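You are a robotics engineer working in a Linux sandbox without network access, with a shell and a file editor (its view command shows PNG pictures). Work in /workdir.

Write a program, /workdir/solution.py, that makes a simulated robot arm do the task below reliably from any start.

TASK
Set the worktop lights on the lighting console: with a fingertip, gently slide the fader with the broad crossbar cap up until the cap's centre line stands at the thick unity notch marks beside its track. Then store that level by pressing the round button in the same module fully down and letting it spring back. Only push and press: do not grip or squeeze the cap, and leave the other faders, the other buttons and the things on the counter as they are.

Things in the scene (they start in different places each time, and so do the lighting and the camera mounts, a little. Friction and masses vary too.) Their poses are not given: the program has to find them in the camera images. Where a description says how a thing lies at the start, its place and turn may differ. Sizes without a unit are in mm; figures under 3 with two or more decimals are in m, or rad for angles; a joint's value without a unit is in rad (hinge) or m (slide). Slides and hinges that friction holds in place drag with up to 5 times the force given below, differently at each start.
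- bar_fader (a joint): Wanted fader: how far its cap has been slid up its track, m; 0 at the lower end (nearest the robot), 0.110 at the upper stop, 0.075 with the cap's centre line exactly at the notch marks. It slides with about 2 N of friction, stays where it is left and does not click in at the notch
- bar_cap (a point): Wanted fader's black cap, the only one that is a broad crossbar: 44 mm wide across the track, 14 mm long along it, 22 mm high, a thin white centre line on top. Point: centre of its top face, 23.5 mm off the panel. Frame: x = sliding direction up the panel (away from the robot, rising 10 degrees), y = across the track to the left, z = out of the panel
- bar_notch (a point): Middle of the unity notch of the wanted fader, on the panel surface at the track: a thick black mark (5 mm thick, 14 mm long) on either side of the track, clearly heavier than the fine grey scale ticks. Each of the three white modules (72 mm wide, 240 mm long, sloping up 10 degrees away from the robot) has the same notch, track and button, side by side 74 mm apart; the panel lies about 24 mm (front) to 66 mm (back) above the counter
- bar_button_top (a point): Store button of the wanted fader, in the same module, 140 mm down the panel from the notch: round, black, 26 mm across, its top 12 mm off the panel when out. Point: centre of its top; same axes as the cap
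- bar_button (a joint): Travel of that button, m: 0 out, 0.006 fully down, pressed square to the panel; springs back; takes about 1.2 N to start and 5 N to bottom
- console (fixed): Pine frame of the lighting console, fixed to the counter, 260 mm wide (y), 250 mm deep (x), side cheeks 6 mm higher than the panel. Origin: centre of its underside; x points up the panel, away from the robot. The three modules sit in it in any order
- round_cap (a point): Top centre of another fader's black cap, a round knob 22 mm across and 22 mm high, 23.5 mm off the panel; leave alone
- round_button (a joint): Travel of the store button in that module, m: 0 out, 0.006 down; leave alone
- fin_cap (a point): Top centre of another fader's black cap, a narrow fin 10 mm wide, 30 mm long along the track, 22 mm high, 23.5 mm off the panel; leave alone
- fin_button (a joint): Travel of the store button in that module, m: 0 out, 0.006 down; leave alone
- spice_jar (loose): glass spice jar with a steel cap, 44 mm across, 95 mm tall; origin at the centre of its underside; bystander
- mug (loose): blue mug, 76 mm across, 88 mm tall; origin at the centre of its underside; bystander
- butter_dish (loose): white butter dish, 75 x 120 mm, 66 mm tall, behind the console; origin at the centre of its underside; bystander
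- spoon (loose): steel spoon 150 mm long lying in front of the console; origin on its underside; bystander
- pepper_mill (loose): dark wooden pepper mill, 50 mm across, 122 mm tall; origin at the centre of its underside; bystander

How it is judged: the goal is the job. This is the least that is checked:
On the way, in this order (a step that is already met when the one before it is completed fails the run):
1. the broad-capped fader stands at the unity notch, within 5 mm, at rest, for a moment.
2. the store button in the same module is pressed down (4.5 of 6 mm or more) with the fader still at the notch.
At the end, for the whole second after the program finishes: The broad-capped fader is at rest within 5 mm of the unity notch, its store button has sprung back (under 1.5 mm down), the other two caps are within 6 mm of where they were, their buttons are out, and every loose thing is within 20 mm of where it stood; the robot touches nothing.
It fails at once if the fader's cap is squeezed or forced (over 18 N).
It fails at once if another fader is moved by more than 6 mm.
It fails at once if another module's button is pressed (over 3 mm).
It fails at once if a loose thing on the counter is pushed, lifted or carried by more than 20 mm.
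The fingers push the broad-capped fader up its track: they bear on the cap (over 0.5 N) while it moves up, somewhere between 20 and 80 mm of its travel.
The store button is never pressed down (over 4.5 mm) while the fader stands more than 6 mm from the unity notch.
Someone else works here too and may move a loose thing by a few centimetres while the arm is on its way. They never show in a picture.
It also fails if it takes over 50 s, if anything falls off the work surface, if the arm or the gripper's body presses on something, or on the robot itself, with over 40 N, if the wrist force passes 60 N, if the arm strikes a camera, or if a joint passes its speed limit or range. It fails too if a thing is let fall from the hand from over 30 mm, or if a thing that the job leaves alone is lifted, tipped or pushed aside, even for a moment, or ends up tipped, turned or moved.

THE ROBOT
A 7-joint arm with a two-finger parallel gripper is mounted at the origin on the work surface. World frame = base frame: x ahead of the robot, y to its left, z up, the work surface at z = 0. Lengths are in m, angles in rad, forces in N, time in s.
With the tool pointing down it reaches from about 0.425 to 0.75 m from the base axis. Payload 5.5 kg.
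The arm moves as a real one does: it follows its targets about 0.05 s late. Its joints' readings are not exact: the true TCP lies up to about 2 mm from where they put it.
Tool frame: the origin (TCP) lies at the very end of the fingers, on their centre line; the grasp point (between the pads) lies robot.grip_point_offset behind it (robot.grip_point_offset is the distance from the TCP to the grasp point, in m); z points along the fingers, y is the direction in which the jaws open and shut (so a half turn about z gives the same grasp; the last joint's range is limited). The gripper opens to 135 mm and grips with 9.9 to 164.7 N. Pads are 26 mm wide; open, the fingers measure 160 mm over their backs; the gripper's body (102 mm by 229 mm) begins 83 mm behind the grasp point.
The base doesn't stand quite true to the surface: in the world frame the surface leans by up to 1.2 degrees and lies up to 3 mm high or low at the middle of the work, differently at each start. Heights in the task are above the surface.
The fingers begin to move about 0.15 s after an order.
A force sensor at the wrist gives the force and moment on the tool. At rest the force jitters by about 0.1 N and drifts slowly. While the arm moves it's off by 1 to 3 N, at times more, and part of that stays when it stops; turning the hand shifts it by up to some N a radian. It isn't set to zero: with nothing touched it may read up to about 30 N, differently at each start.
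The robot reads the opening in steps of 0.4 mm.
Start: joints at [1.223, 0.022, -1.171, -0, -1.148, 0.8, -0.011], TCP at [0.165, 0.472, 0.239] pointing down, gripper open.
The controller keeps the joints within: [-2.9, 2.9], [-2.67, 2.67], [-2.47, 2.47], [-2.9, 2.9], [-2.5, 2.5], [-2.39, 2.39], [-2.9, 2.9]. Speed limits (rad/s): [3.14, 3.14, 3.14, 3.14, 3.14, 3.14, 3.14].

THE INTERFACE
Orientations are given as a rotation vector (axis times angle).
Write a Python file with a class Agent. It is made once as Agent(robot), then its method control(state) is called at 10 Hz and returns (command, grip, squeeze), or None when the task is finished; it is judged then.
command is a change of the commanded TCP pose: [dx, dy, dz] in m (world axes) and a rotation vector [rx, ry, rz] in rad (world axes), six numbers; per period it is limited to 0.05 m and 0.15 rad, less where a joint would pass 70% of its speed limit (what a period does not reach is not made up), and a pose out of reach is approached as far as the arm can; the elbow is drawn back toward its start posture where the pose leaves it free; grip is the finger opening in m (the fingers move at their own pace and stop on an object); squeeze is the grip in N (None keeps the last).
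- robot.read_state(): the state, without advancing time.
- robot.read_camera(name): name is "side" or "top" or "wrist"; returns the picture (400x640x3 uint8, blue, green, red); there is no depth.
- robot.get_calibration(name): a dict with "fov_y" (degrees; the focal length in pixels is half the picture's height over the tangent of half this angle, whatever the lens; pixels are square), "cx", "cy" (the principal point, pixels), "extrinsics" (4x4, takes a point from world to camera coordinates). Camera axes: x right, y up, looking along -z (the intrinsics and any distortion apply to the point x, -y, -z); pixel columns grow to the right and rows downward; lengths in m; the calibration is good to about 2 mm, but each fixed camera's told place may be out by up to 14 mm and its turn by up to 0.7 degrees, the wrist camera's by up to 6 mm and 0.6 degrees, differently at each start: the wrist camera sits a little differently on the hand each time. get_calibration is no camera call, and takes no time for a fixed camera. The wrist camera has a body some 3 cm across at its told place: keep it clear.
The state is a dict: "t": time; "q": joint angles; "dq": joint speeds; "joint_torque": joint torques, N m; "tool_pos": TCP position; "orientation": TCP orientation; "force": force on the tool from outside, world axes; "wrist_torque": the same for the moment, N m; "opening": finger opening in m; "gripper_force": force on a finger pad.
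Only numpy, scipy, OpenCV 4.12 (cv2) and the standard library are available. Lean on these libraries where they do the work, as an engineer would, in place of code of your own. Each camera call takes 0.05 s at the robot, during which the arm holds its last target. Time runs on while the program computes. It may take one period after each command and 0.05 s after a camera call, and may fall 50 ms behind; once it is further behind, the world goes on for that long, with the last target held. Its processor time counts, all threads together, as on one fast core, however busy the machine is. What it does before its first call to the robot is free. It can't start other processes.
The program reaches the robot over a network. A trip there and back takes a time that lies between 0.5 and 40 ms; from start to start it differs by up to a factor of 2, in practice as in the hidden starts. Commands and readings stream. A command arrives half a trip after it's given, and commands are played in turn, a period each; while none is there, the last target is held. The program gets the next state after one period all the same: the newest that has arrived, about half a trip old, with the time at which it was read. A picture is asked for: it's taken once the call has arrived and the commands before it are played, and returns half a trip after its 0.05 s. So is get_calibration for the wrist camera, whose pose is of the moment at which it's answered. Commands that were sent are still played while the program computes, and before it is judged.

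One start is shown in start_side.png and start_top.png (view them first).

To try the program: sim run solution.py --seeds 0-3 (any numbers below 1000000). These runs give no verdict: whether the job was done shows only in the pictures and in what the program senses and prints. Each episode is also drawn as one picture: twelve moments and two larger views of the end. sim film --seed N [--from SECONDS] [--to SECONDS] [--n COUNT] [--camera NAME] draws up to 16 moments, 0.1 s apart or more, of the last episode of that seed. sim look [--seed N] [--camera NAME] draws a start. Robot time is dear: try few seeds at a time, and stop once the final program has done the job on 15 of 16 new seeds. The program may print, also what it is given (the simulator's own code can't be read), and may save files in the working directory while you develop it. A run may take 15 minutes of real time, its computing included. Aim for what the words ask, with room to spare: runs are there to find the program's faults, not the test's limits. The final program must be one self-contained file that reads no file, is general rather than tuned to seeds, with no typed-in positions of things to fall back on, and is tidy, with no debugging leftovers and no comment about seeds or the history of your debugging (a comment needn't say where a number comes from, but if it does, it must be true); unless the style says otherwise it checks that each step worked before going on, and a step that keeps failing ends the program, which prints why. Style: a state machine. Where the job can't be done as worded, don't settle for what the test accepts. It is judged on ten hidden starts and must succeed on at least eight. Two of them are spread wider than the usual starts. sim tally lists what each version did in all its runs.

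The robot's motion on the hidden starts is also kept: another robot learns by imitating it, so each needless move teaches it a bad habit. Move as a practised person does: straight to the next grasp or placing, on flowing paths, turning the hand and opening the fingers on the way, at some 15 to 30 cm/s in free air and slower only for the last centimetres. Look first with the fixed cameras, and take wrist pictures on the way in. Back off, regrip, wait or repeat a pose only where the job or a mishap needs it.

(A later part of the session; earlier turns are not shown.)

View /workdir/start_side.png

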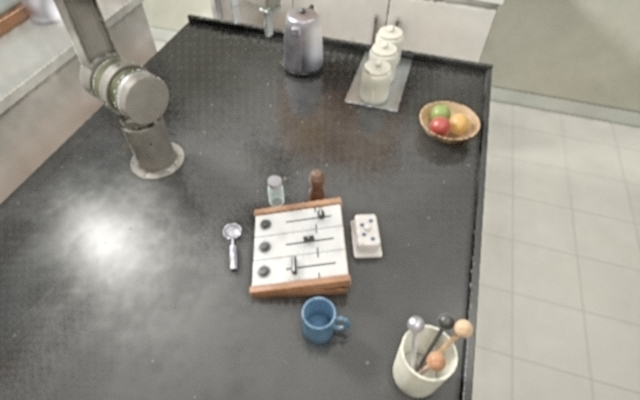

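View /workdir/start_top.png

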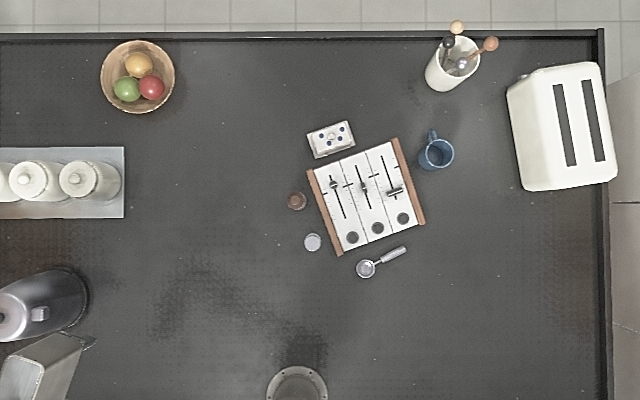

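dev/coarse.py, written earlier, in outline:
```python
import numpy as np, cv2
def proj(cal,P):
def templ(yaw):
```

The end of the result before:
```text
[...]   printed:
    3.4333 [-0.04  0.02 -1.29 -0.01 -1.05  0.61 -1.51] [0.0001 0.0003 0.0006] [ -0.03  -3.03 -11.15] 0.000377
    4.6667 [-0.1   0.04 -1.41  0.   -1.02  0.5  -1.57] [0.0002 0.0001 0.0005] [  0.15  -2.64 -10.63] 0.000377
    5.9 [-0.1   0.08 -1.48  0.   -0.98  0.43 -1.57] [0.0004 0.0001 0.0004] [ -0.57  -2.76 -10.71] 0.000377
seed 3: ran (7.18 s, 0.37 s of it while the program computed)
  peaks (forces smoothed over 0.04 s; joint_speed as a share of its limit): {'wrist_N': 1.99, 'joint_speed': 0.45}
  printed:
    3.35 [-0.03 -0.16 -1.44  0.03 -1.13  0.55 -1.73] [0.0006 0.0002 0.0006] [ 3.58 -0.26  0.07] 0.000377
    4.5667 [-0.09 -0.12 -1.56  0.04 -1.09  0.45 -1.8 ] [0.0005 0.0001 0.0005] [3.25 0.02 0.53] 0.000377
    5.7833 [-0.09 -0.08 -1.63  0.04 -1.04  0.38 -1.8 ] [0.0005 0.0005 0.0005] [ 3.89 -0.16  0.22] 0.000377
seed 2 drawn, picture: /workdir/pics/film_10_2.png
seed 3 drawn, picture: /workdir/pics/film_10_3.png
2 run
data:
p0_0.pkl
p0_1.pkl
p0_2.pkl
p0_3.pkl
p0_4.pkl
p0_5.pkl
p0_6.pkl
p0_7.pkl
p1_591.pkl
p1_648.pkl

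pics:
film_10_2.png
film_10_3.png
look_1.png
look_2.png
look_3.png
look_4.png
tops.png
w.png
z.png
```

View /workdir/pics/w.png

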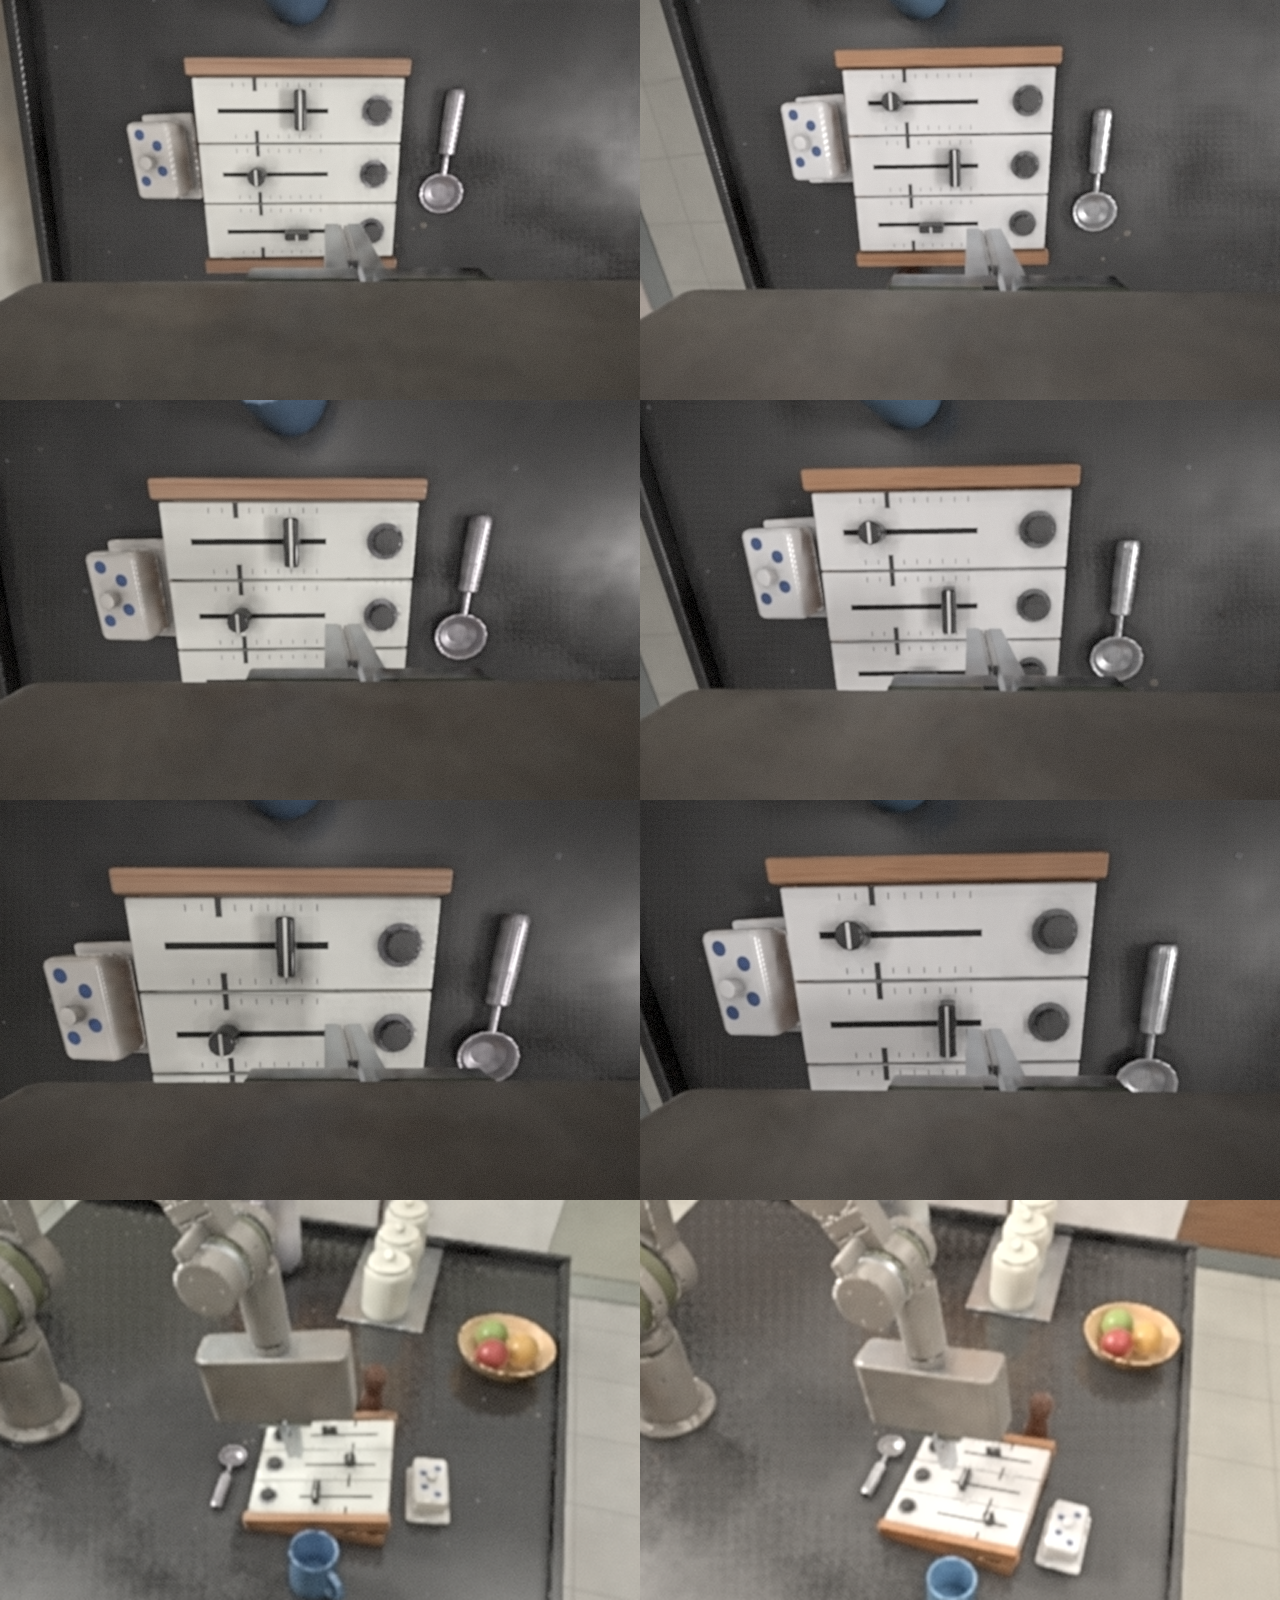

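```bash
cd /workdir; cat > dev/v3.py <<'E'
import pickle,cv2,numpy as np,glob
D=[pickle.load(open(f,'rb')) for f in sorted(glob.glob('data/p1_*'))]
cv2.imwrite('pics/w.png',np.vstack([cv2.resize(d['pics'][-1]['img'][170:300,210:450],None,fx=6,fy=6,interpolation=cv2.INTER_CUBIC) for d in D]))
d=D[0];np.set_printoptions(precision=4,suppress=True,linewidth=150)
cm=dict((round(t,3),p) for t,p in d['cmd'])
for s in d['log']: print(round(s['t'],3),s['tool_pos'],cm.get(round(s['t'],3)),s['force'],s['opening'])
E
python3 dev/v3.py
```

View /workdir/pics/w.png

```text
0.0 [0.1651 0.4716 0.238 ] [0.1653 0.4713 0.2379] [3.6785 0.1056 0.5786] 0.135343
0.533 [0.1651 0.4716 0.238 ] [0.1667 0.4695 0.2378] [ 3.8076 -0.0529  0.5395] 0.135343
0.633 [0.1651 0.4716 0.238 ] [0.1702 0.4649 0.2374] [ 3.7783  0.638  -0.6044] 0.134212
0.733 [0.1664 0.4709 0.2399] [0.1764 0.4568 0.2366] [3.6999 1.1647 0.6387] 0.119509
0.833 [0.1696 0.4656 0.2398] [0.1857 0.4446 0.2355] [ 3.0767  1.3667 -0.1657] 0.099905
0.933 [0.1768 0.456  0.2382] [0.1982 0.4282 0.234 ] [ 3.0871  0.4307 -0.0551] 0.079924
1.033 [0.1873 0.4425 0.2368] [0.214  0.4075 0.2321] [ 2.9276  0.9747 -0.7025] 0.059943
1.133 [0.2007 0.4253 0.2353] [0.2328 0.3829 0.2299] [ 3.248   1.1709 -0.228 ] 0.039585
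1.233 [0.2172 0.4038 0.2333] [0.2542 0.3549 0.2273] [2.7715 1.1718 0.8369] 0.019227
1.333 [0.2367 0.3785 0.2311] [0.2779 0.3239 0.2245] [3.096  0.2187 0.8872] 0.003393
1.433 [0.2588 0.3498 0.2285] [0.3031 0.2908 0.2215] [3.7946 0.6827 1.1078] 0.000377
1.533 [0.283  0.3184 0.2257] [0.3294 0.2564 0.2184] [ 2.8992 -0.7151  0.1024] 0.000377
1.633 [0.3086 0.285  0.2227] [0.356  0.2215 0.2152] [ 2.7702 -0.3909  0.7273] 0.000377
1.733 [0.3351 0.2505 0.2196] [0.3823 0.1871 0.2121] [ 4.79   -0.6657  1.3317] 0.000377
1.833 [0.3616 0.2143 0.2164] [0.4075 0.154  0.2091] [ 3.7472 -0.94    0.7601] 0.000377
1.933 [0.3865 0.1762 0.2129] [0.4312 0.1231 0.2062] [ 4.0714 -1.8829 -1.0567] 0.000377
2.033 [0.4119 0.1427 0.2124] [0.4526 0.095  0.2037] [3.2125 0.1214 2.1766] 0.000377
2.133 [0.4336 0.1125 0.209 ] [0.4714 0.0704 0.2015] [ 3.5629 -0.9198  1.1831] 0.000377
2.233 [0.452  0.085  0.2039] [0.4872 0.0497 0.1996] [ 3.7504 -0.6855  0.2134] 0.000377
2.333 [0.4697 0.0615 0.2015] [0.4997 0.0333 0.1981] [4.3304 0.1493 0.0476] 0.000377
2.433 [0.4846 0.042  0.1996] [0.509  0.0211 0.197 ] [ 4.1013 -0.9372  0.9142] 0.000377
2.533 [0.4963 0.0267 0.1982] [0.5152 0.013  0.1962] [ 3.7042 -0.7988  0.5806] 0.000377
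2.633 [0.5052 0.0156 0.1972] [0.5187 0.0085 0.1958] [ 4.422  -0.5077 -0.4752] 0.000377
2.733 [0.5119 0.0089 0.1968] [0.5201 0.0066 0.1956] [ 4.2017 -0.5772  0.0901] 0.000377
2.833 [0.5168 0.0064 0.1965] [0.5203 0.0064 0.1956] [ 4.0887 -0.4003  0.4179] 0.000377
2.933 [0.5191 0.0058 0.1963] None [ 3.8488 -0.3156  0.118 ] 0.000377
3.033 [0.52   0.0061 0.1963] None [ 3.7074 -0.2099 -0.0161] 0.000377
3.133 [0.5204 0.0063 0.1962] None [ 3.602  -0.205  -0.0022] 0.000377
3.233 [0.5207 0.0065 0.1962] [0.5205 0.0059 0.1945] [ 3.6228 -0.3893  0.0712] 0.000377
3.45 [0.5211 0.0066 0.1962] [0.5215 0.0034 0.1884] [ 3.3632 -0.0944  0.1358] 0.000377
3.55 [0.5217 0.0056 0.1961] [ 0.5234 -0.0015  0.1764] [2.9778 0.6132 1.5084] 0.000377
3.65 [0.5231 0.0025 0.1904] [ 0.526  -0.008   0.1607] [ 3.3536 -0.0601  2.195 ] 0.000377
3.75 [ 0.5253 -0.0028  0.1762] [ 0.5285 -0.0144  0.145 ] [3.3176 0.7063 1.1637] 0.000377
3.85 [ 0.5272 -0.0093  0.159 ] [ 0.5305 -0.0194  0.133 ] [ 2.9393 -0.1636 -0.0809] 0.000377
3.95 [ 0.5292 -0.0155  0.143 ] [ 0.5315 -0.0219  0.1269] [ 3.7794  0.1702 -0.5184] 0.000377
4.05 [ 0.5307 -0.0199  0.1318] [ 0.5316 -0.0223  0.1258] [ 3.2987 -0.6471 -0.8468] 0.000377
4.15 [ 0.5315 -0.0219  0.1268] None [ 3.7045 -0.5329 -0.9161] 0.000377
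4.25 [ 0.5318 -0.0222  0.1263] None [3.4625 0.2088 0.3676] 0.000377
4.35 [ 0.5319 -0.0222  0.1263] None [ 3.2118 -0.0344  0.2823] 0.000377
4.45 [ 0.532  -0.0222  0.1263] [ 0.5318 -0.0223  0.125 ] [ 3.2653 -0.0699  0.4667] 0.000377
4.667 [ 0.532  -0.0222  0.1262] [ 0.5325 -0.0222  0.1207] [ 3.5748 -0.0512  1.0121] 0.000377
4.767 [ 0.5317 -0.0222  0.1248] [ 0.534  -0.022   0.1123] [2.3251 0.1495 0.9773] 0.000377
4.867 [ 0.5332 -0.0223  0.1199] [ 0.5359 -0.0217  0.1012] [3.305  0.6089 1.1011] 0.000377
4.967 [ 0.5347 -0.0225  0.1106] [ 0.5379 -0.0215  0.0901] [3.0034 0.0924 0.2661] 0.000377
5.067 [ 0.5365 -0.0227  0.0991] [ 0.5393 -0.0213  0.0817] [ 4.4732 -0.4951  0.4184] 0.000377
5.167 [ 0.5382 -0.0228  0.0883] [ 0.5401 -0.0212  0.0774] [ 3.7406 -0.0543 -0.8756] 0.000377
5.267 [ 0.5394 -0.0221  0.0807] [ 0.5402 -0.0211  0.0766] [ 3.8128  0.0446 -1.1226] 0.000377
5.367 [ 0.5401 -0.0215  0.0773] None [ 3.7738  0.0257 -0.4008] 0.000377
5.467 [ 0.5404 -0.0211  0.077 ] None [ 3.6102 -0.0437  0.2822] 0.000377
5.567 [ 0.5405 -0.0208  0.077 ] None [ 3.691  -0.0536  0.1876] 0.000377
5.667 [ 0.5406 -0.0207  0.077 ] None [ 3.653  -0.1254  0.2714] 0.000377
```

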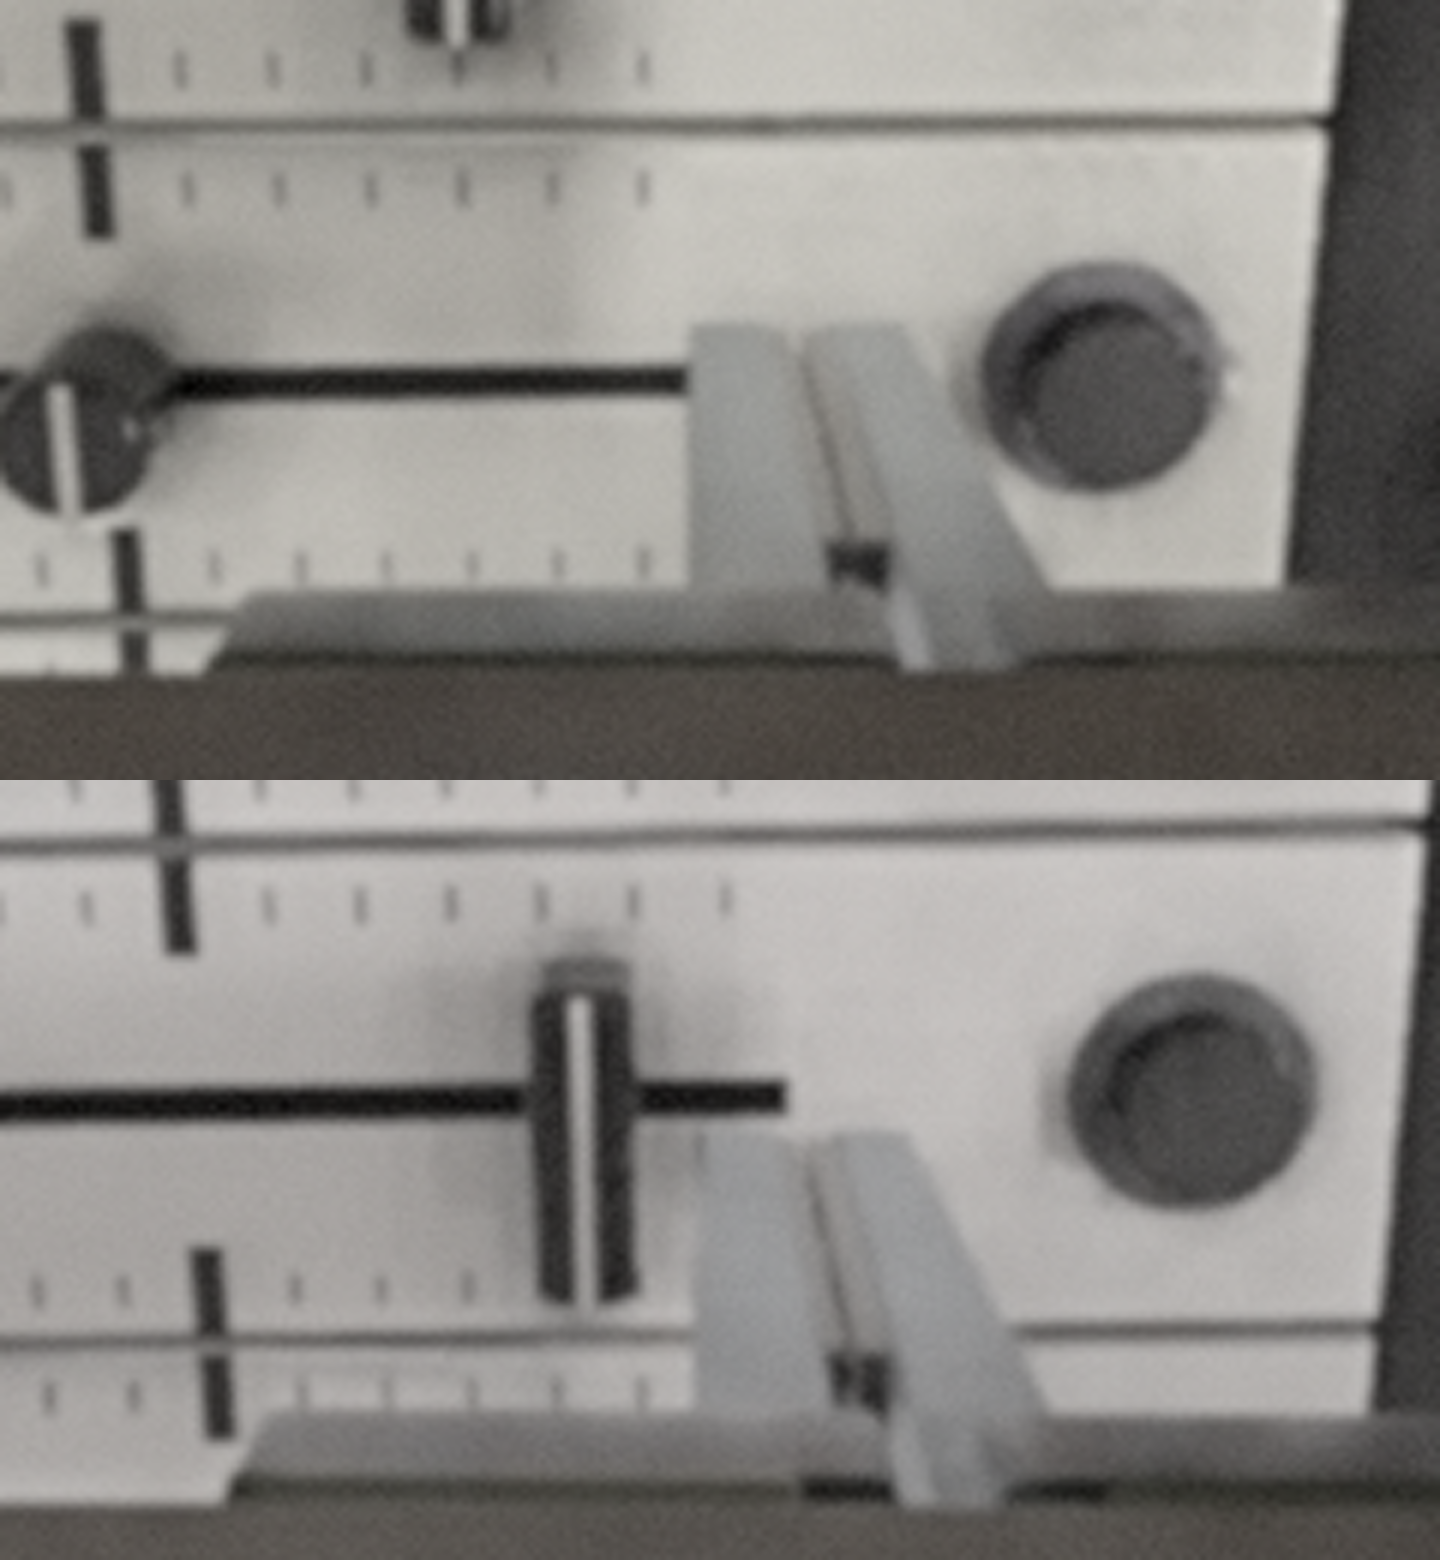

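```bash
cd /workdir; cat > dev/geo.py <<'E'
import pickle,cv2,numpy as np,glob
from scipy.spatial.transform import Rotation as R
from scipy.optimize import least_squares
from scipy.ndimage import map_coordinates,gaussian_filter1d
from coarse import proj
np.set_printoptions(precision=2,suppress=True,linewidth=150)
def edges():
    L=[]
    def add(name,u,v,n,h=0):
        u,v=np.broadcast_arrays(np.atleast_1d(u),np.atleast_1d(v))
        for a,b in zip(u,v):L.append((name,a,b,h,n[0],n[1]))
    for m in(-74,0,74):
        for s in(-1,1):
            add('track',np.arange(-75,40,12.),m+s*2,(0,s))
            for t in(-1,1):add('notch%d'%t,t*2.5,m+s*np.array([25,29,33.]),(t,0))
            add('notchend',0,m+s*22,(0,-s))
            add('side',np.arange(-160,65,20.),m+s*36,(0,-s))
        add('front',-170,m+np.arange(-28,29,14.),(1,0));add('rear',70,m+np.arange(-28,29,14.),(-1,0))
        add('tlo',-82,m,(-1,0));add('thi',42,m,(1,0))
        for k,a in enumerate(np.arange(8)*np.pi/4):add('col%d'%k,-140+18*np.cos(a),m+18*np.sin(a),(np.cos(a),np.sin(a)),2)
    N=np.array([l[0] for l in L]);A=np.array([l[1:] for l in L]);return N,A[:,:3]/1e3,np.c_[A[:,3:],A[:,0]*0]
N,P,Nn=edges()
def meas(g,cal,Q,o,rng):
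    t=np.arange(-rng,rng+1e-6,.00025);X=P[:,None]+t[None,:,None]*Nn[:,None]
    uv=proj(cal,X@Q.as_matrix().T+o);pr=map_coordinates(g,[uv[...,1],uv[...,0]],order=1)
    d=gaussian_filter1d(pr,2,axis=1,order=1);k=d.argmax(1);i=np.arange(len(P))
    ok=(d[i,k]>2)&(k>0)&(k<len(t)-1)&(uv[i,k,1]<262)&~((uv[i,k,1]>215)&(abs(uv[i,k,0]-350)<40))
    return ok,uv[i,k],t[k]
out=[];res={}
for f in sorted(glob.glob('data/p1_*')):
  d=pickle.load(open(f,'rb'));b=d['b'];Q=R.from_euler('ZY',[b[3],-np.radians(10)]);o=np.array([b[1],b[2],.045])+Q.apply([.05,0,0])
  for p in d['pics']:
    g=p['img'].mean(2);cal=p['cal'];C=np.linalg.inv(cal['extrinsics']);fo=200/np.tan(np.radians(cal['fov_y'])/2)
    for rng in(.014,.01,.006,.004,.003):
        ok,uv,t=meas(g,cal,Q,o,rng)
        ray=np.c_[(uv[:,0]-cal['cx'])/fo,-(uv[:,1]-cal['cy'])/fo,-np.ones(len(uv))]@C[:3,:3].T
        def r(x):
            Qi=(Q*R.from_rotvec(x[3:])).inv();c=Qi.apply(C[:3,3]-o-x[:3]);rr=Qi.apply(ray);X=c+rr*((P[:,2]-c[2])/rr[:,2])[:,None]
            return ((X-P)*Nn).sum(1)[ok]*1e3
        s=least_squares(r,np.zeros(6),loss='soft_l1',f_scale=.5);o=o+s.x[:3];Q=Q*R.from_rotvec(s.x[3:])
    print(o*1e3,Q.as_euler('ZYX',degrees=True),ok.sum(),np.median(abs(s.fun)))
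    for n,v in zip(N[ok],s.fun):res.setdefault(n,[]).append(v)
  U,V=np.meshgrid(np.arange(.08,-.18,-.00033),np.arange(.05,-.13,-.00033),indexing='ij')
  out.append(cv2.remap(p['img'],proj(cal,np.stack([U,V,U*0],-1)@Q.as_matrix().T+o).astype(np.float32),None,cv2.INTER_CUBIC))
for n in res:print(n,len(res[n]),np.median(res[n]).round(2),np.std(res[n]).round(2))
cv2.imwrite('pics/w.png',np.hstack(out))
E
PYTHONPATH=dev python3 dev/geo.py
```

View /workdir/pics/w.png

```text
Traceback (most recent call last):
  File "/workdir/dev/geo.py", line 1, in <module>
    import pickle,cv2,numpy as np,glob
ModuleNotFoundError: No module named 'cv2'
```

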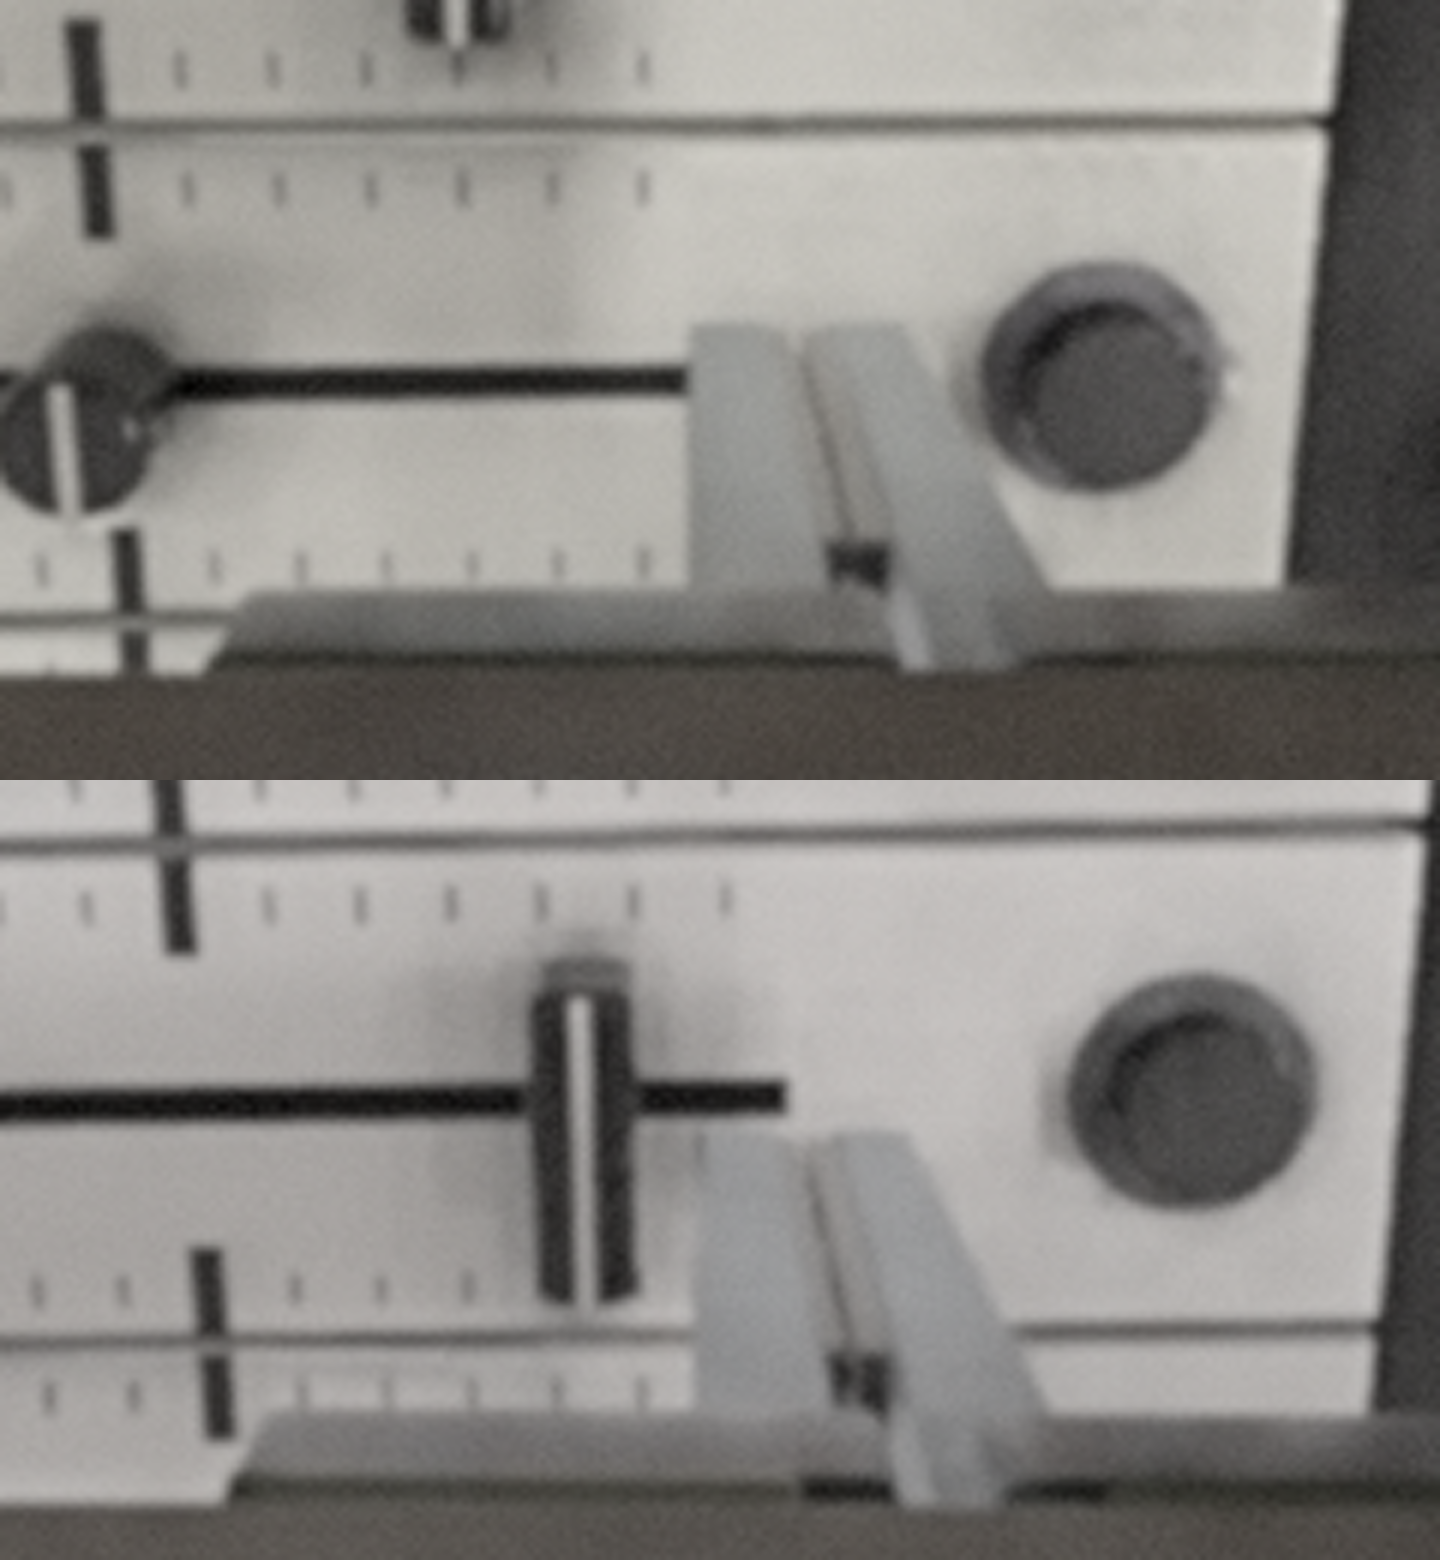

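```bash
cd /workdir; python3 dev/geo.py
```

View /workdir/pics/w.png

```text
[638.06   4.32  55.6 ] [  8.12 -11.24   0.37] 204 0.4649101796800083
[637.84   4.28  54.9 ] [  8.09 -11.11   0.25] 158 0.4620818088424856
[637.9    4.37  54.33] [  8.14 -11.     0.22] 128 0.4850029642726311
[684.53 -63.33  51.52] [-5.11 -9.71  0.71] 207 0.47633783835570936
[685.01 -63.27  51.21] [-5.08 -9.72  0.94] 164 0.45259698220534916
[685.37 -63.25  51.02] [-5.06 -9.81  0.66] 138 0.26141661636868463
track 229 0.02 0.37
notch-1 88 -0.77 0.2
notch1 88 -0.46 0.19
notchend 29 -0.22 0.3
side 301 0.49 0.56
front 73 -0.24 0.17
rear 72 0.02 0.32
tlo 10 0.98 0.36
thi 14 1.49 0.27
col0 9 -0.72 0.2
col1 9 -0.99 0.32
col2 11 -1.0 0.26
col3 13 -1.0 0.4
col4 13 -0.75 0.49
col5 14 -1.0 0.46
col6 14 -0.62 0.41
col7 12 -0.63 0.27
```

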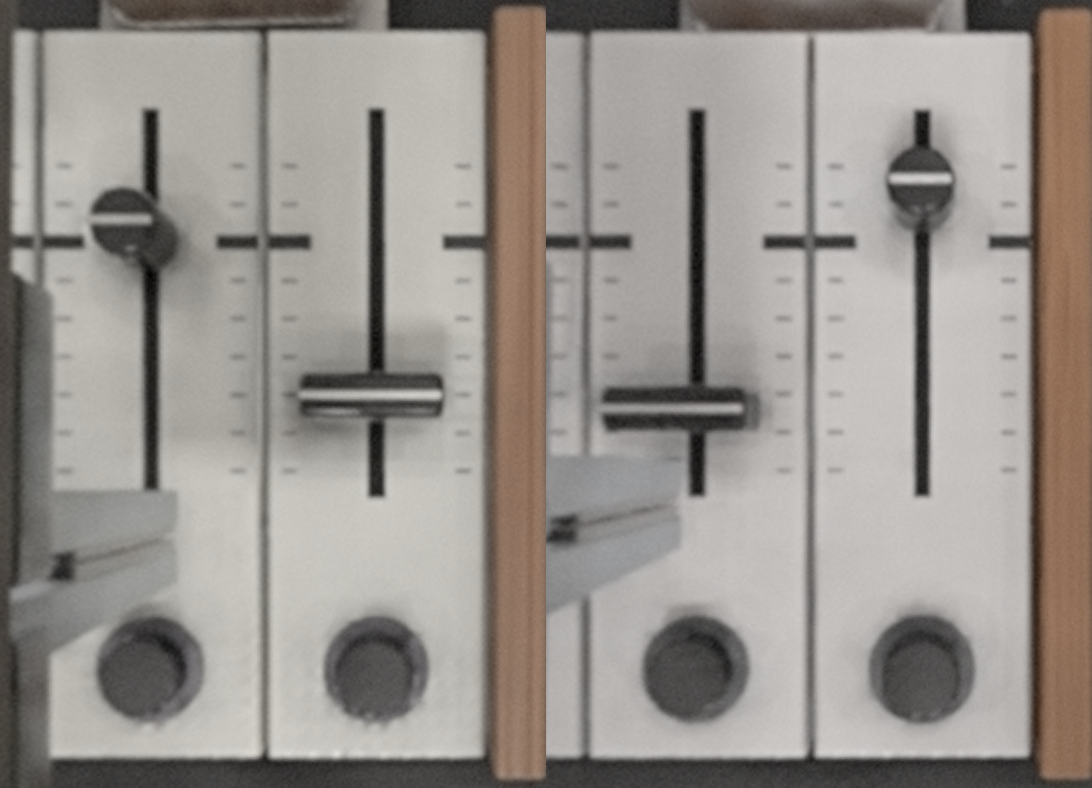

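```bash
cd /workdir; cat > solution.py <<'E'
"""Slide the crossbar fader to its unity notch, then press its store button.

The shut fingers act as one fingertip, held square to the panel, with the wrist
camera looking in from the right so that it sees the cap and the notch together.

Panel frame (u, v, h): origin at the notch of the middle module, u up the
tracks, v to the left, h out of the panel. Lengths are in m.
"""
from dataclasses import dataclass

import cv2
import numpy as np
from scipy.interpolate import CubicHermiteSpline
from scipy.ndimage import gaussian_filter1d, uniform_filter1d
from scipy.optimize import least_squares
from scipy.spatial.transform import Rotation

cv2.setNumThreads(1)

# The console.
SLOPE = np.radians(10)
NOTCH_Z = 0.0537
MODULES = (-0.074, 0.0, 0.074)
MODULE_HALF_WIDTH = 0.036
PANEL_U = (-0.170, 0.070)
SLOT_U = (-0.083, 0.043)
SLOT_HALF_WIDTH = 0.002
TRAVEL_U = (-0.075, 0.035)
CAP_TOP = 0.0235
CAP_HALF_LENGTH = 0.007
BUTTON_U = -0.140
BUTTON_TOP = 0.012
BUTTON_TRAVEL = 0.006
COLLAR_RADIUS = 0.017

# The hand.
FINGER_HALF_THICKNESS = 0.0125
CONTACT = FINGER_HALF_THICKNESS + CAP_HALF_LENGTH   # TCP to the cap's centre line
HAND_ON_PANEL = Rotation.from_matrix([[0, -1, 0], [-1, 0, 0], [0, 0, -1]])
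SQUEEZE = 30.0

# Motion.
PERIOD = 0.1
CRUISE = 0.20           # mean speed of a move in free air; its peak is 1.5 times this
TURN_RATE = 0.7
VIEW_HEIGHT = 0.095     # keeps the fingertip above the things on the counter
VIEW_SETBACK = 0.045    # keeps the fingers from hiding the cap
VIEW_SPEED = 0.10
PUSH_HEIGHT = 0.012
LANDING_GAP = 0.013
TOUCH_SPEED = 0.025
SLIDE_SPEED = 0.045
LAST_STRETCH = 0.014    # how far short of the notch the cap is measured on the move
PRESS_MARGIN = 0.008
LEAVE_HEIGHT = 0.060

# Checks.
NOTCH_TOLERANCE = 0.002
MAX_TRIES = 3


# ---------------------------------------------------------------- perception

@dataclass
class Frame:
    origin: np.ndarray
    rotation: Rotation

    def point(self, local):
        return self.origin + self.vector(local)

    def vector(self, local):
        return np.asarray(local, float) @ self.rotation.as_matrix().T

    def local(self, point):
        return (point - self.origin) @ self.rotation.as_matrix()


def panel_frame(x, y, z, yaw, pitch=0.0, roll=0.0):
    """The panel at a given place; pitch and roll are the lean of the counter."""
    return Frame(np.array([x, y, z]), Rotation.from_euler("ZYX", [yaw, pitch - SLOPE, roll]))


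class View:
    """A picture with its camera model. White is bright; black and pine are dark."""

    def __init__(self, picture, calibration, camera, hidden=None):
        self.grey = picture[..., 0].astype(np.float32) / 2 + picture[..., 1] / np.float32(2)
        self.camera = camera
        self.hidden = hidden
        focal = picture.shape[0] / 2 / np.tan(np.radians(calibration["fov_y"]) / 2)
        self.scale = np.array([focal, -focal])
        self.centre = np.array([calibration["cx"], calibration["cy"]])

    def pixels(self, points):
        seen = self.camera.local(points)
        return (self.centre - self.scale * seen[..., :2] / seen[..., 2:]).astype(np.float32)

    def sample(self, points):
        """Brightness at a 2-D array of world points."""
        return cv2.remap(self.grey, self.pixels(points), None, cv2.INTER_LINEAR)

    def shows(self, points):
        hidden = np.zeros(self.grey.shape, np.uint8) if self.hidden is None else self.hidden
        return cv2.remap(hidden, self.pixels(points), None, cv2.INTER_NEAREST, borderValue=1) == 0


def camera_frame(calibration):
    pose = np.linalg.inv(calibration["extrinsics"])
    return Frame(pose[:3, 3], Rotation.from_matrix(pose[:3, :3]))


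def hand_mask():
    """Where the gripper's body and the shut fingers fill the wrist picture."""
    mask = np.zeros((400, 640), np.uint8)
    mask[258:] = 1
    mask[210:, 315:395] = 1
    return mask


def grid(us, vs, h=0.0):
    u, v = np.meshgrid(us, vs, indexing="ij")
    return np.stack([u, v, np.full_like(u, h)], axis=-1)


CELL = 0.004
TEMPLATE_CELLS = 40
PANEL_MIDDLE = np.mean(PANEL_U)


def panel_template(yaw):
    """The panel from above, turned by yaw about its middle, one pixel to a CELL."""
    fine = np.arange(-3 * TEMPLATE_CELLS - 1, 3 * TEMPLATE_CELLS + 2) * CELL / 3
    points = grid(fine, fine) @ Rotation.from_euler("z", yaw).as_matrix()
    u, v = points[..., 0] + PANEL_MIDDLE, points[..., 1]
    off_track = np.min([np.abs(v - module) for module in MODULES], axis=0)
    white = (u > PANEL_U[0]) & (u < PANEL_U[1]) & (off_track < MODULE_HALF_WIDTH)
    white &= np.hypot(u - BUTTON_U, off_track) > COLLAR_RADIUS
    white &= (u < SLOT_U[0]) | (u > SLOT_U[1]) | (off_track > SLOT_HALF_WIDTH)
    size = 2 * TEMPLATE_CELLS + 1
    return cv2.resize(white.astype(np.float32), (size, size), interpolation=cv2.INTER_AREA)


def panel_edges():
    """Points on the panel's printed edges, each with its direction from dark to white."""
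    edges = []
    for module in MODULES:
        for side in (-1, 1):
            edges += [(u, module + side * SLOT_HALF_WIDTH, 0, side)
                      for u in np.linspace(*TRAVEL_U, 8)]
            edges += [(u, module + side * MODULE_HALF_WIDTH, 0, -side)
                      for u in np.linspace(PANEL_U[0] + 0.01, PANEL_U[1] - 0.01, 10)]
            edges += [(end * 0.002, module + side * v, end, 0)
                      for end in (-1, 1) for v in (0.025, 0.029, 0.033)]
        for v in np.linspace(-0.025, 0.025, 4):
            edges += [(PANEL_U[0], module + v, 1, 0), (PANEL_U[1], module + v, -1, 0)]
        for angle in np.arange(8) * np.pi / 4:
            c, s = np.cos(angle), np.sin(angle)
            edges.append((BUTTON_U + COLLAR_RADIUS * c, module + COLLAR_RADIUS * s, c, s))
    return np.pad(np.reshape(edges, (-1, 2, 2)), [(0, 0), (0, 0), (0, 1)]).transpose(1, 0, 2)


YAWS = np.radians(np.arange(-75, 76, 5))
TEMPLATES = [panel_template(yaw) for yaw in YAWS]
UPRIGHT_TEMPLATE = panel_template(0.0)
EDGE_POINTS, EDGE_NORMALS = panel_edges()
HAND_MASK = hand_mask()


def match(view, plane, reach, templates):
    """Best (template index, offset in the plane) of the panel's middle within reach."""
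    cells = np.round(np.divide(reach, CELL)).astype(int)
    points = plane.point(grid(*(np.arange(-n, n + 1) * CELL for n in cells + TEMPLATE_CELLS)))
    flat, shown = view.sample(points), view.shows(points)
    flat[~shown] = flat[shown].mean()
    scores = np.array([cv2.matchTemplate(flat, t, cv2.TM_CCOEFF_NORMED) for t in templates])
    index, *place = np.unravel_index(scores.argmax(), scores.shape)
    return index, np.append((place - cells) * CELL, 0.0)


def search_counter(view):
    """Rough panel frame, from a search of all that the arm can reach ahead of it."""
    middle_z = NOTCH_Z + PANEL_MIDDLE * np.sin(SLOPE)
    counter = Frame(np.array([0.55, 0.0, middle_z]), Rotation.identity())
    index, offset = match(view, counter, (0.30, 0.55), TEMPLATES)
    middle = panel_frame(*counter.point(offset), YAWS[index])
    return Frame(middle.point([-PANEL_MIDDLE, 0, 0]), middle.rotation)


def search_near(view, panel):
    """The panel frame shifted to the best match within half a module of it."""
    middle = Frame(panel.point([PANEL_MIDDLE, 0, 0]), panel.rotation)
    _, offset = match(view, middle, (MODULE_HALF_WIDTH,) * 2, [UPRIGHT_TEMPLATE])
    return Frame(panel.point(offset), panel.rotation)


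def find_edges(view, panel, reach):
    """Indices of the model's edges found within reach, and the rays to them."""
    step = 0.00025
    offsets = np.arange(-reach, reach + step / 2, step)
    points = panel.point(EDGE_POINTS[:, None] + offsets[:, None] * EDGE_NORMALS[:, None])
    rise = gaussian_filter1d(view.sample(points), 2, axis=1, order=1)
    best = rise.argmax(axis=1)
    found = np.flatnonzero(view.shows(points).all(axis=1) & (rise.max(axis=1) > 1.5)
                           & (best > 0) & (best < len(offsets) - 1))
    return found, points[found, best[found]] - view.camera.origin


def fit_panel(view, panel, reaches, noise, height_slack):
    """The panel frame that lays the model's edges on the picture's, or None."""
    def misfit(pose, found, rays):
        frame = panel_frame(*pose)
        eye, rays = frame.local(view.camera.origin), rays @ frame.rotation.as_matrix()
        hits = eye - rays * (eye[2] / rays[:, 2:])
        across = np.sum((hits - EDGE_POINTS[found]) * EDGE_NORMALS[found], axis=1)
        return np.r_[across / noise, (pose[2] - NOTCH_Z) / height_slack, pose[4:] / 0.01]

    pose = np.r_[panel.origin, panel.rotation.as_euler("ZYX") + [0, SLOPE, 0]]
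    for reach in reaches:
        found, rays = find_edges(view, panel_frame(*pose), reach)
        fit = least_squares(misfit, pose, args=(found, rays), loss="soft_l1",
                            x_scale="jac", ftol=1e-3, max_nfev=12)
        pose = fit.x
    agreeing = found[np.abs(fit.fun[:len(found)]) < 2.5]
    shown = view.shows(panel_frame(*pose).point(EDGE_POINTS[None])).sum()
    along, across = np.abs(EDGE_NORMALS[agreeing, :2]).sum(axis=0)
    if len(agreeing) < 0.5 * shown or min(along, across) < 12:
        return None
    return panel_frame(*pose)


CAP_STEP = 0.00025
CAP_US = np.arange(TRAVEL_U[0] - 0.015, TRAVEL_U[1] + 0.015, CAP_STEP)
CAP_WING = np.linspace(0.013, 0.019, 5)     # only the crossbar reaches this far from its track


def wing_profile(view, panel, module, side):
    """Brightness along a track, at the height of the caps' tops and to one side."""
    return view.sample(panel.point(grid(CAP_US, module + side * CAP_WING, CAP_TOP))).mean(axis=1)


def find_crossbar(view, panel):
    """(module, u) of the one cap that is dark on both sides of its track, or None."""
    def darkness(module, side):
        profile = wing_profile(view, panel, module, side)
        box = round(2 * CAP_HALF_LENGTH / CAP_STEP)
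        return 1 - uniform_filter1d(profile, box) / np.median(profile)

    scores = np.array([np.minimum(darkness(m, -1), darkness(m, 1)) for m in MODULES])
    *_, second, best = np.argsort(scores.max(axis=1))
    if scores[best].max() < max(0.2, 1.3 * scores[second].max()):
        return None
    return MODULES[best], CAP_US[scores[best].argmax()]


def find_cap_line(view, panel, module):
    """u of the crossbar's white line, from the wing nearer the wrist camera, or None."""
    profile = gaussian_filter1d(wing_profile(view, panel, module, -1), 0.001 / CAP_STEP)
    flank = round(0.004 / CAP_STEP)
    left, line, right = profile[:-2 * flank], profile[flank:-flank], profile[2 * flank:]
    best = np.argmax(line - np.maximum(left, right))
    if line[best] - max(left[best], right[best]) < 0.12 * np.median(profile):
        return None
    near = slice(max(best - flank // 2, 0), best + flank // 2)
    return CAP_US[flank:-flank][near][line[near].argmax()]


# -------------------------------------------------------------------- motion

def tool_frame(state):
    return Frame(np.array(state["tool_pos"]), Rotation.from_rotvec(state["orientation"]))


class Arm:
    """The commanded pose, and the poses planned for the periods to come."""

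    def __init__(self, state):
        self.target = tool_frame(state)
        self.velocity = np.zeros(3)
        self.plan = []

    def move(self, legs, rotation=None):
        """Plan a smooth path through legs of (duration, point, velocity there)."""
        durations, points, velocities = zip(*legs)
        knots = np.cumsum([0] + [max(1, round(d / PERIOD)) for d in durations]) * PERIOD
        path = CubicHermiteSpline(knots, [self.target.origin, *points],
                                  [self.velocity, *velocities])
        times = np.arange(PERIOD, knots[-1] + PERIOD / 2, PERIOD)
        start = self.target.rotation
        turn = np.zeros(3) if rotation is None else (rotation * start.inv()).as_rotvec()
        share = np.minimum(times / knots[1], 1)
        turns = Rotation.from_rotvec(np.outer(share ** 2 * (3 - 2 * share), turn)) * start
        self.plan = [(Frame(point, turns[i]), velocity)
                     for i, (point, velocity) in enumerate(zip(path(times), path(times, 1)))]

    def halt(self):
        self.plan, self.velocity = [], np.zeros(3)

    def command(self):
        """The change of pose for this period."""
        if not self.plan:
            return np.zeros(6)
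        last = self.target
        self.target, self.velocity = self.plan.pop(0)
        return np.r_[self.target.origin - last.origin,
                     (self.target.rotation * last.rotation.inv()).as_rotvec()]


# ------------------------------------------------------------- state machine

class Agent:
    """Each state is a method, called once a period, that returns the next state.

    survey -> approach -> descend -> slide -> finish_slide -> reach_button -> press -> leave
    """

    def __init__(self, robot):
        self.robot = robot
        self.step = self.survey
        self.state = robot.read_state()
        self.arm = Arm(self.state)
        self.tries = {}

        tool, camera = tool_frame(self.state), camera_frame(robot.get_calibration("wrist"))
        self.wrist_calibration = robot.get_calibration("wrist")
        self.mount = Frame(tool.local(camera.origin), tool.rotation.inv() * camera.rotation)

    def control(self, state):
        self.state = state
        self.step = self.step()
        if self.step is None:
            return None
        return self.arm.command(), 0.0, SQUEEZE

    def at(self, u, h):
        return self.panel.point([u, self.module, h])

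    def along(self, u, h):
        return self.panel.vector([u, 0, h])

    def load(self):
        return (self.state["force"] - self.tare) @ self.panel.rotation.as_matrix()

    def wrist_look(self, search=False):
        before = self.state
        picture = self.robot.read_camera("wrist")
        after = self.robot.read_state()
        tool = tool_frame(after)
        self.seen_from = tool.origin
        camera = Frame(tool.point(self.mount.origin), tool.rotation * self.mount.rotation)
        view = View(picture, self.wrist_calibration, camera, HAND_MASK)
        if search:
            panel = fit_panel(view, search_near(view, self.panel), (0.008, 0.003), 0.0005, 0.01)
        else:
            panel = fit_panel(view, self.panel, (0.006, 0.003), 0.0005, 0.01)
        cap = None if panel is None else find_cap_line(view, panel, self.module)
        if cap is None:
            return False
        self.panel, self.cap = panel, cap
        return True

    def survey(self):
        calibration = self.robot.get_calibration("top")
        view = View(self.robot.read_camera("top"), calibration, camera_frame(calibration))
        self.panel = fit_panel(view, search_counter(view), (0.012, 0.007, 0.005), 0.001, 0.0005)
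        self.module, self.cap = find_crossbar(view, self.panel)
        goal, hand = self.at(self.cap - VIEW_SETBACK, VIEW_HEIGHT), self.panel.rotation * HAND_ON_PANEL
        duration = max(np.linalg.norm(goal - self.arm.target.origin) / CRUISE,
                       (hand * self.arm.target.rotation.inv()).magnitude() / TURN_RATE)
        self.arm.move([(duration, goal, self.along(0, -VIEW_SPEED))], hand)
        return self.approach

    def approach(self):
        if self.arm.plan:
            return self.approach
        if not self.wrist_look(True):
            print("no look"); return None
        touch = self.cap - CONTACT
        self.arm.move([(0.6, self.at(touch - LANDING_GAP, CAP_TOP + 0.006), self.along(0, -0.07)),
                       (0.5, self.at(touch - LANDING_GAP / 2, PUSH_HEIGHT), self.along(TOUCH_SPEED, 0))],
                      self.panel.rotation * HAND_ON_PANEL)
        return self.descend

    def descend(self):
        if self.arm.plan:
            return self.descend
        goal = self.at(-CONTACT - LAST_STRETCH, PUSH_HEIGHT)
        self.arm.move([(np.linalg.norm(goal - self.arm.target.origin) / SLIDE_SPEED, goal, self.along(TOUCH_SPEED, 0))])
        return self.slide

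    def slide(self):
        if self.arm.plan:
            return self.slide
        if not self.wrist_look():
            print("no look"); return None
        goal = self.at(self.panel.local(self.seen_from)[0] - self.cap, PUSH_HEIGHT)
        self.arm.move([(0.7, goal, np.zeros(3)), (0.2, goal, np.zeros(3))])
        return self.finish_slide

    def finish_slide(self):
        if self.arm.plan:
            return self.finish_slide
        if not self.wrist_look():
            print("no look"); return None
        print("cap", self.cap, self.panel.local(self.seen_from))
        skew = self.panel.local(self.seen_from)[0] - (self.cap - CONTACT)
        self.arm.move([(1.0, self.at(BUTTON_U + skew, BUTTON_TOP + PRESS_MARGIN), self.along(0, -0.03))])
        return self.reach_button

    def reach_button(self):
        if self.arm.plan:
            return self.reach_button
        self.tare = self.state["force"]
        return self.press()

    def press(self):
        if self.load()[2] > 9 or self.panel.local(self.arm.target.origin)[2] < -0.004:
            self.arm.halt()
            p = self.arm.target.origin
            self.arm.move([(0.3, p, np.zeros(3)), (1.0, p + self.along(0, 0.012), self.along(0, 0.02)), (0.6, p + self.along(0, LEAVE_HEIGHT), np.zeros(3)), (0.2, p + self.along(0, LEAVE_HEIGHT), np.zeros(3))])
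            return self.leave
        v = self.along(0, -0.006)
        self.arm.move([(PERIOD, self.arm.target.origin + v * PERIOD, v)])
        return self.press

    def leave(self):
        if self.arm.plan:
            return self.leave
        print(self.wrist_look(), self.cap)
        return None
E
cat > dev/wrap.py <<'E'

# ---- development logging ----
import pickle as _pk, time as _tm
class _Spy:
    def __init__(s,r,L): s.r=r;s.L=L;s.grip_point_offset=r.grip_point_offset
    def read_state(s):
        st=s.r.read_state();s.L['ev'].append(('state',st));return st
    def read_camera(s,n):
        im=s.r.read_camera(n);s.L['ev'].append((n,im));return im
    def get_calibration(s,n):
        c=s.r.get_calibration(n);s.L['cal'][n]=c;return c
_A=Agent
class Agent(_A):
    def __init__(s,r):
        s.L=dict(ev=[],cal={},rows=[]);super().__init__(_Spy(r,s.L))
    def control(s,st):
        s.L['ev'].append(('ctl',st));t0=_tm.process_time();name=s.step.__name__
        out=super().control(st);p=getattr(s,'panel',None)
        s.L['rows'].append(dict(st=st,name=name,cpu=_tm.process_time()-t0,tgt=s.arm.target.origin.copy(),panel=None if p is None else (p.origin.copy(),p.rotation.as_matrix()),module=getattr(s,'module',None),cap=getattr(s,'cap',None)))
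        if out is None:
            o=s.L['rows'][0]['panel'];tag='%s_%d_%d'%(TAG,o[0][0]*1e3,o[0][1]*1e3) if o else TAG+'_none%d'%(_tm.time()*1e3%1e6)
            _pk.dump(s.L,open('/workdir/data/%s.pkl'%tag,'wb'));print('log',tag)
        return out
E
cat > dev/mk.sh <<'E'
#!/bin/bash
{ cat /workdir/solution.py; echo "TAG='$1'"; [ -n "$2" ] && cat $2; cat /workdir/dev/wrap.py; } > /workdir/dev/logged.py
E
chmod +x dev/mk.sh
cat > dev/t_top.py <<'E'
import sys,pickle,time,glob;sys.path.insert(0,'/workdir')
from solution import *
np.set_printoptions(precision=4,suppress=True)
for f in sorted(glob.glob('data/p0_*')):
    d=pickle.load(open(f,'rb'));t=time.process_time();v=View(d['top'],d['top_cal'],camera_frame(d['top_cal']))
    p0=search_counter(v);t1=time.process_time();p=fit_panel(v,p0,(0.012, 0.007, 0.005), 0.001, 0.0005)
    print(p0.origin,p and p.origin,p and p.rotation.as_euler('ZYX',degrees=True),p and find_crossbar(v,p),round(t1-t,3),round(time.process_time()-t1,3))
E
python3 dev/t_top.py
```

```text
[ 0.6425 -0.0034  0.0537] [ 0.6387 -0.0061  0.0542] [ 7.7279 -9.4622 -0.0155] (-0.074, np.float64(-0.05124999999999996)) 0.065 0.016
[0.5586 0.2528 0.0537] [0.5558 0.254  0.0536] [25.8799 -9.3512  0.0389] (0.074, np.float64(-0.05874999999999997)) 0.046 0.016
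[ 0.6991 -0.0643  0.0537] [ 0.6974 -0.0663  0.059 ] [-5.4474 -8.9347 -0.196 ] (0.0, np.float64(-0.055999999999999966)) 0.05 0.014
[ 0.6666 -0.1248  0.0537] [ 0.6657 -0.1259  0.0556] [-26.4997  -7.9838   0.136 ] (0.0, np.float64(-0.04774999999999996)) 0.046 0.014
[0.5872 0.048  0.0537] [0.5873 0.0484 0.0533] [  1.5051 -10.5632   0.0283] (0.0, np.float64(-0.06124999999999997)) 0.048 0.013
[ 0.7026 -0.0848  0.0537] [ 0.7011 -0.0859  0.0539] [-27.4398  -8.4652  -0.2833] (0.0, np.float64(-0.06324999999999997)) 0.048 0.014
[ 0.5826 -0.0248  0.0537] [ 0.5818 -0.0213  0.0533] [-23.3265  -9.9794  -1.9485] (0.074, np.float64(-0.05224999999999996)) 0.047 0.014
[0.7265 0.0754 0.0537] [0.7264 0.0753 0.0543] [-9.2829 -9.6364  1.2749] (-0.074, np.float64(-0.04974999999999996)) 0.046 0.012
```

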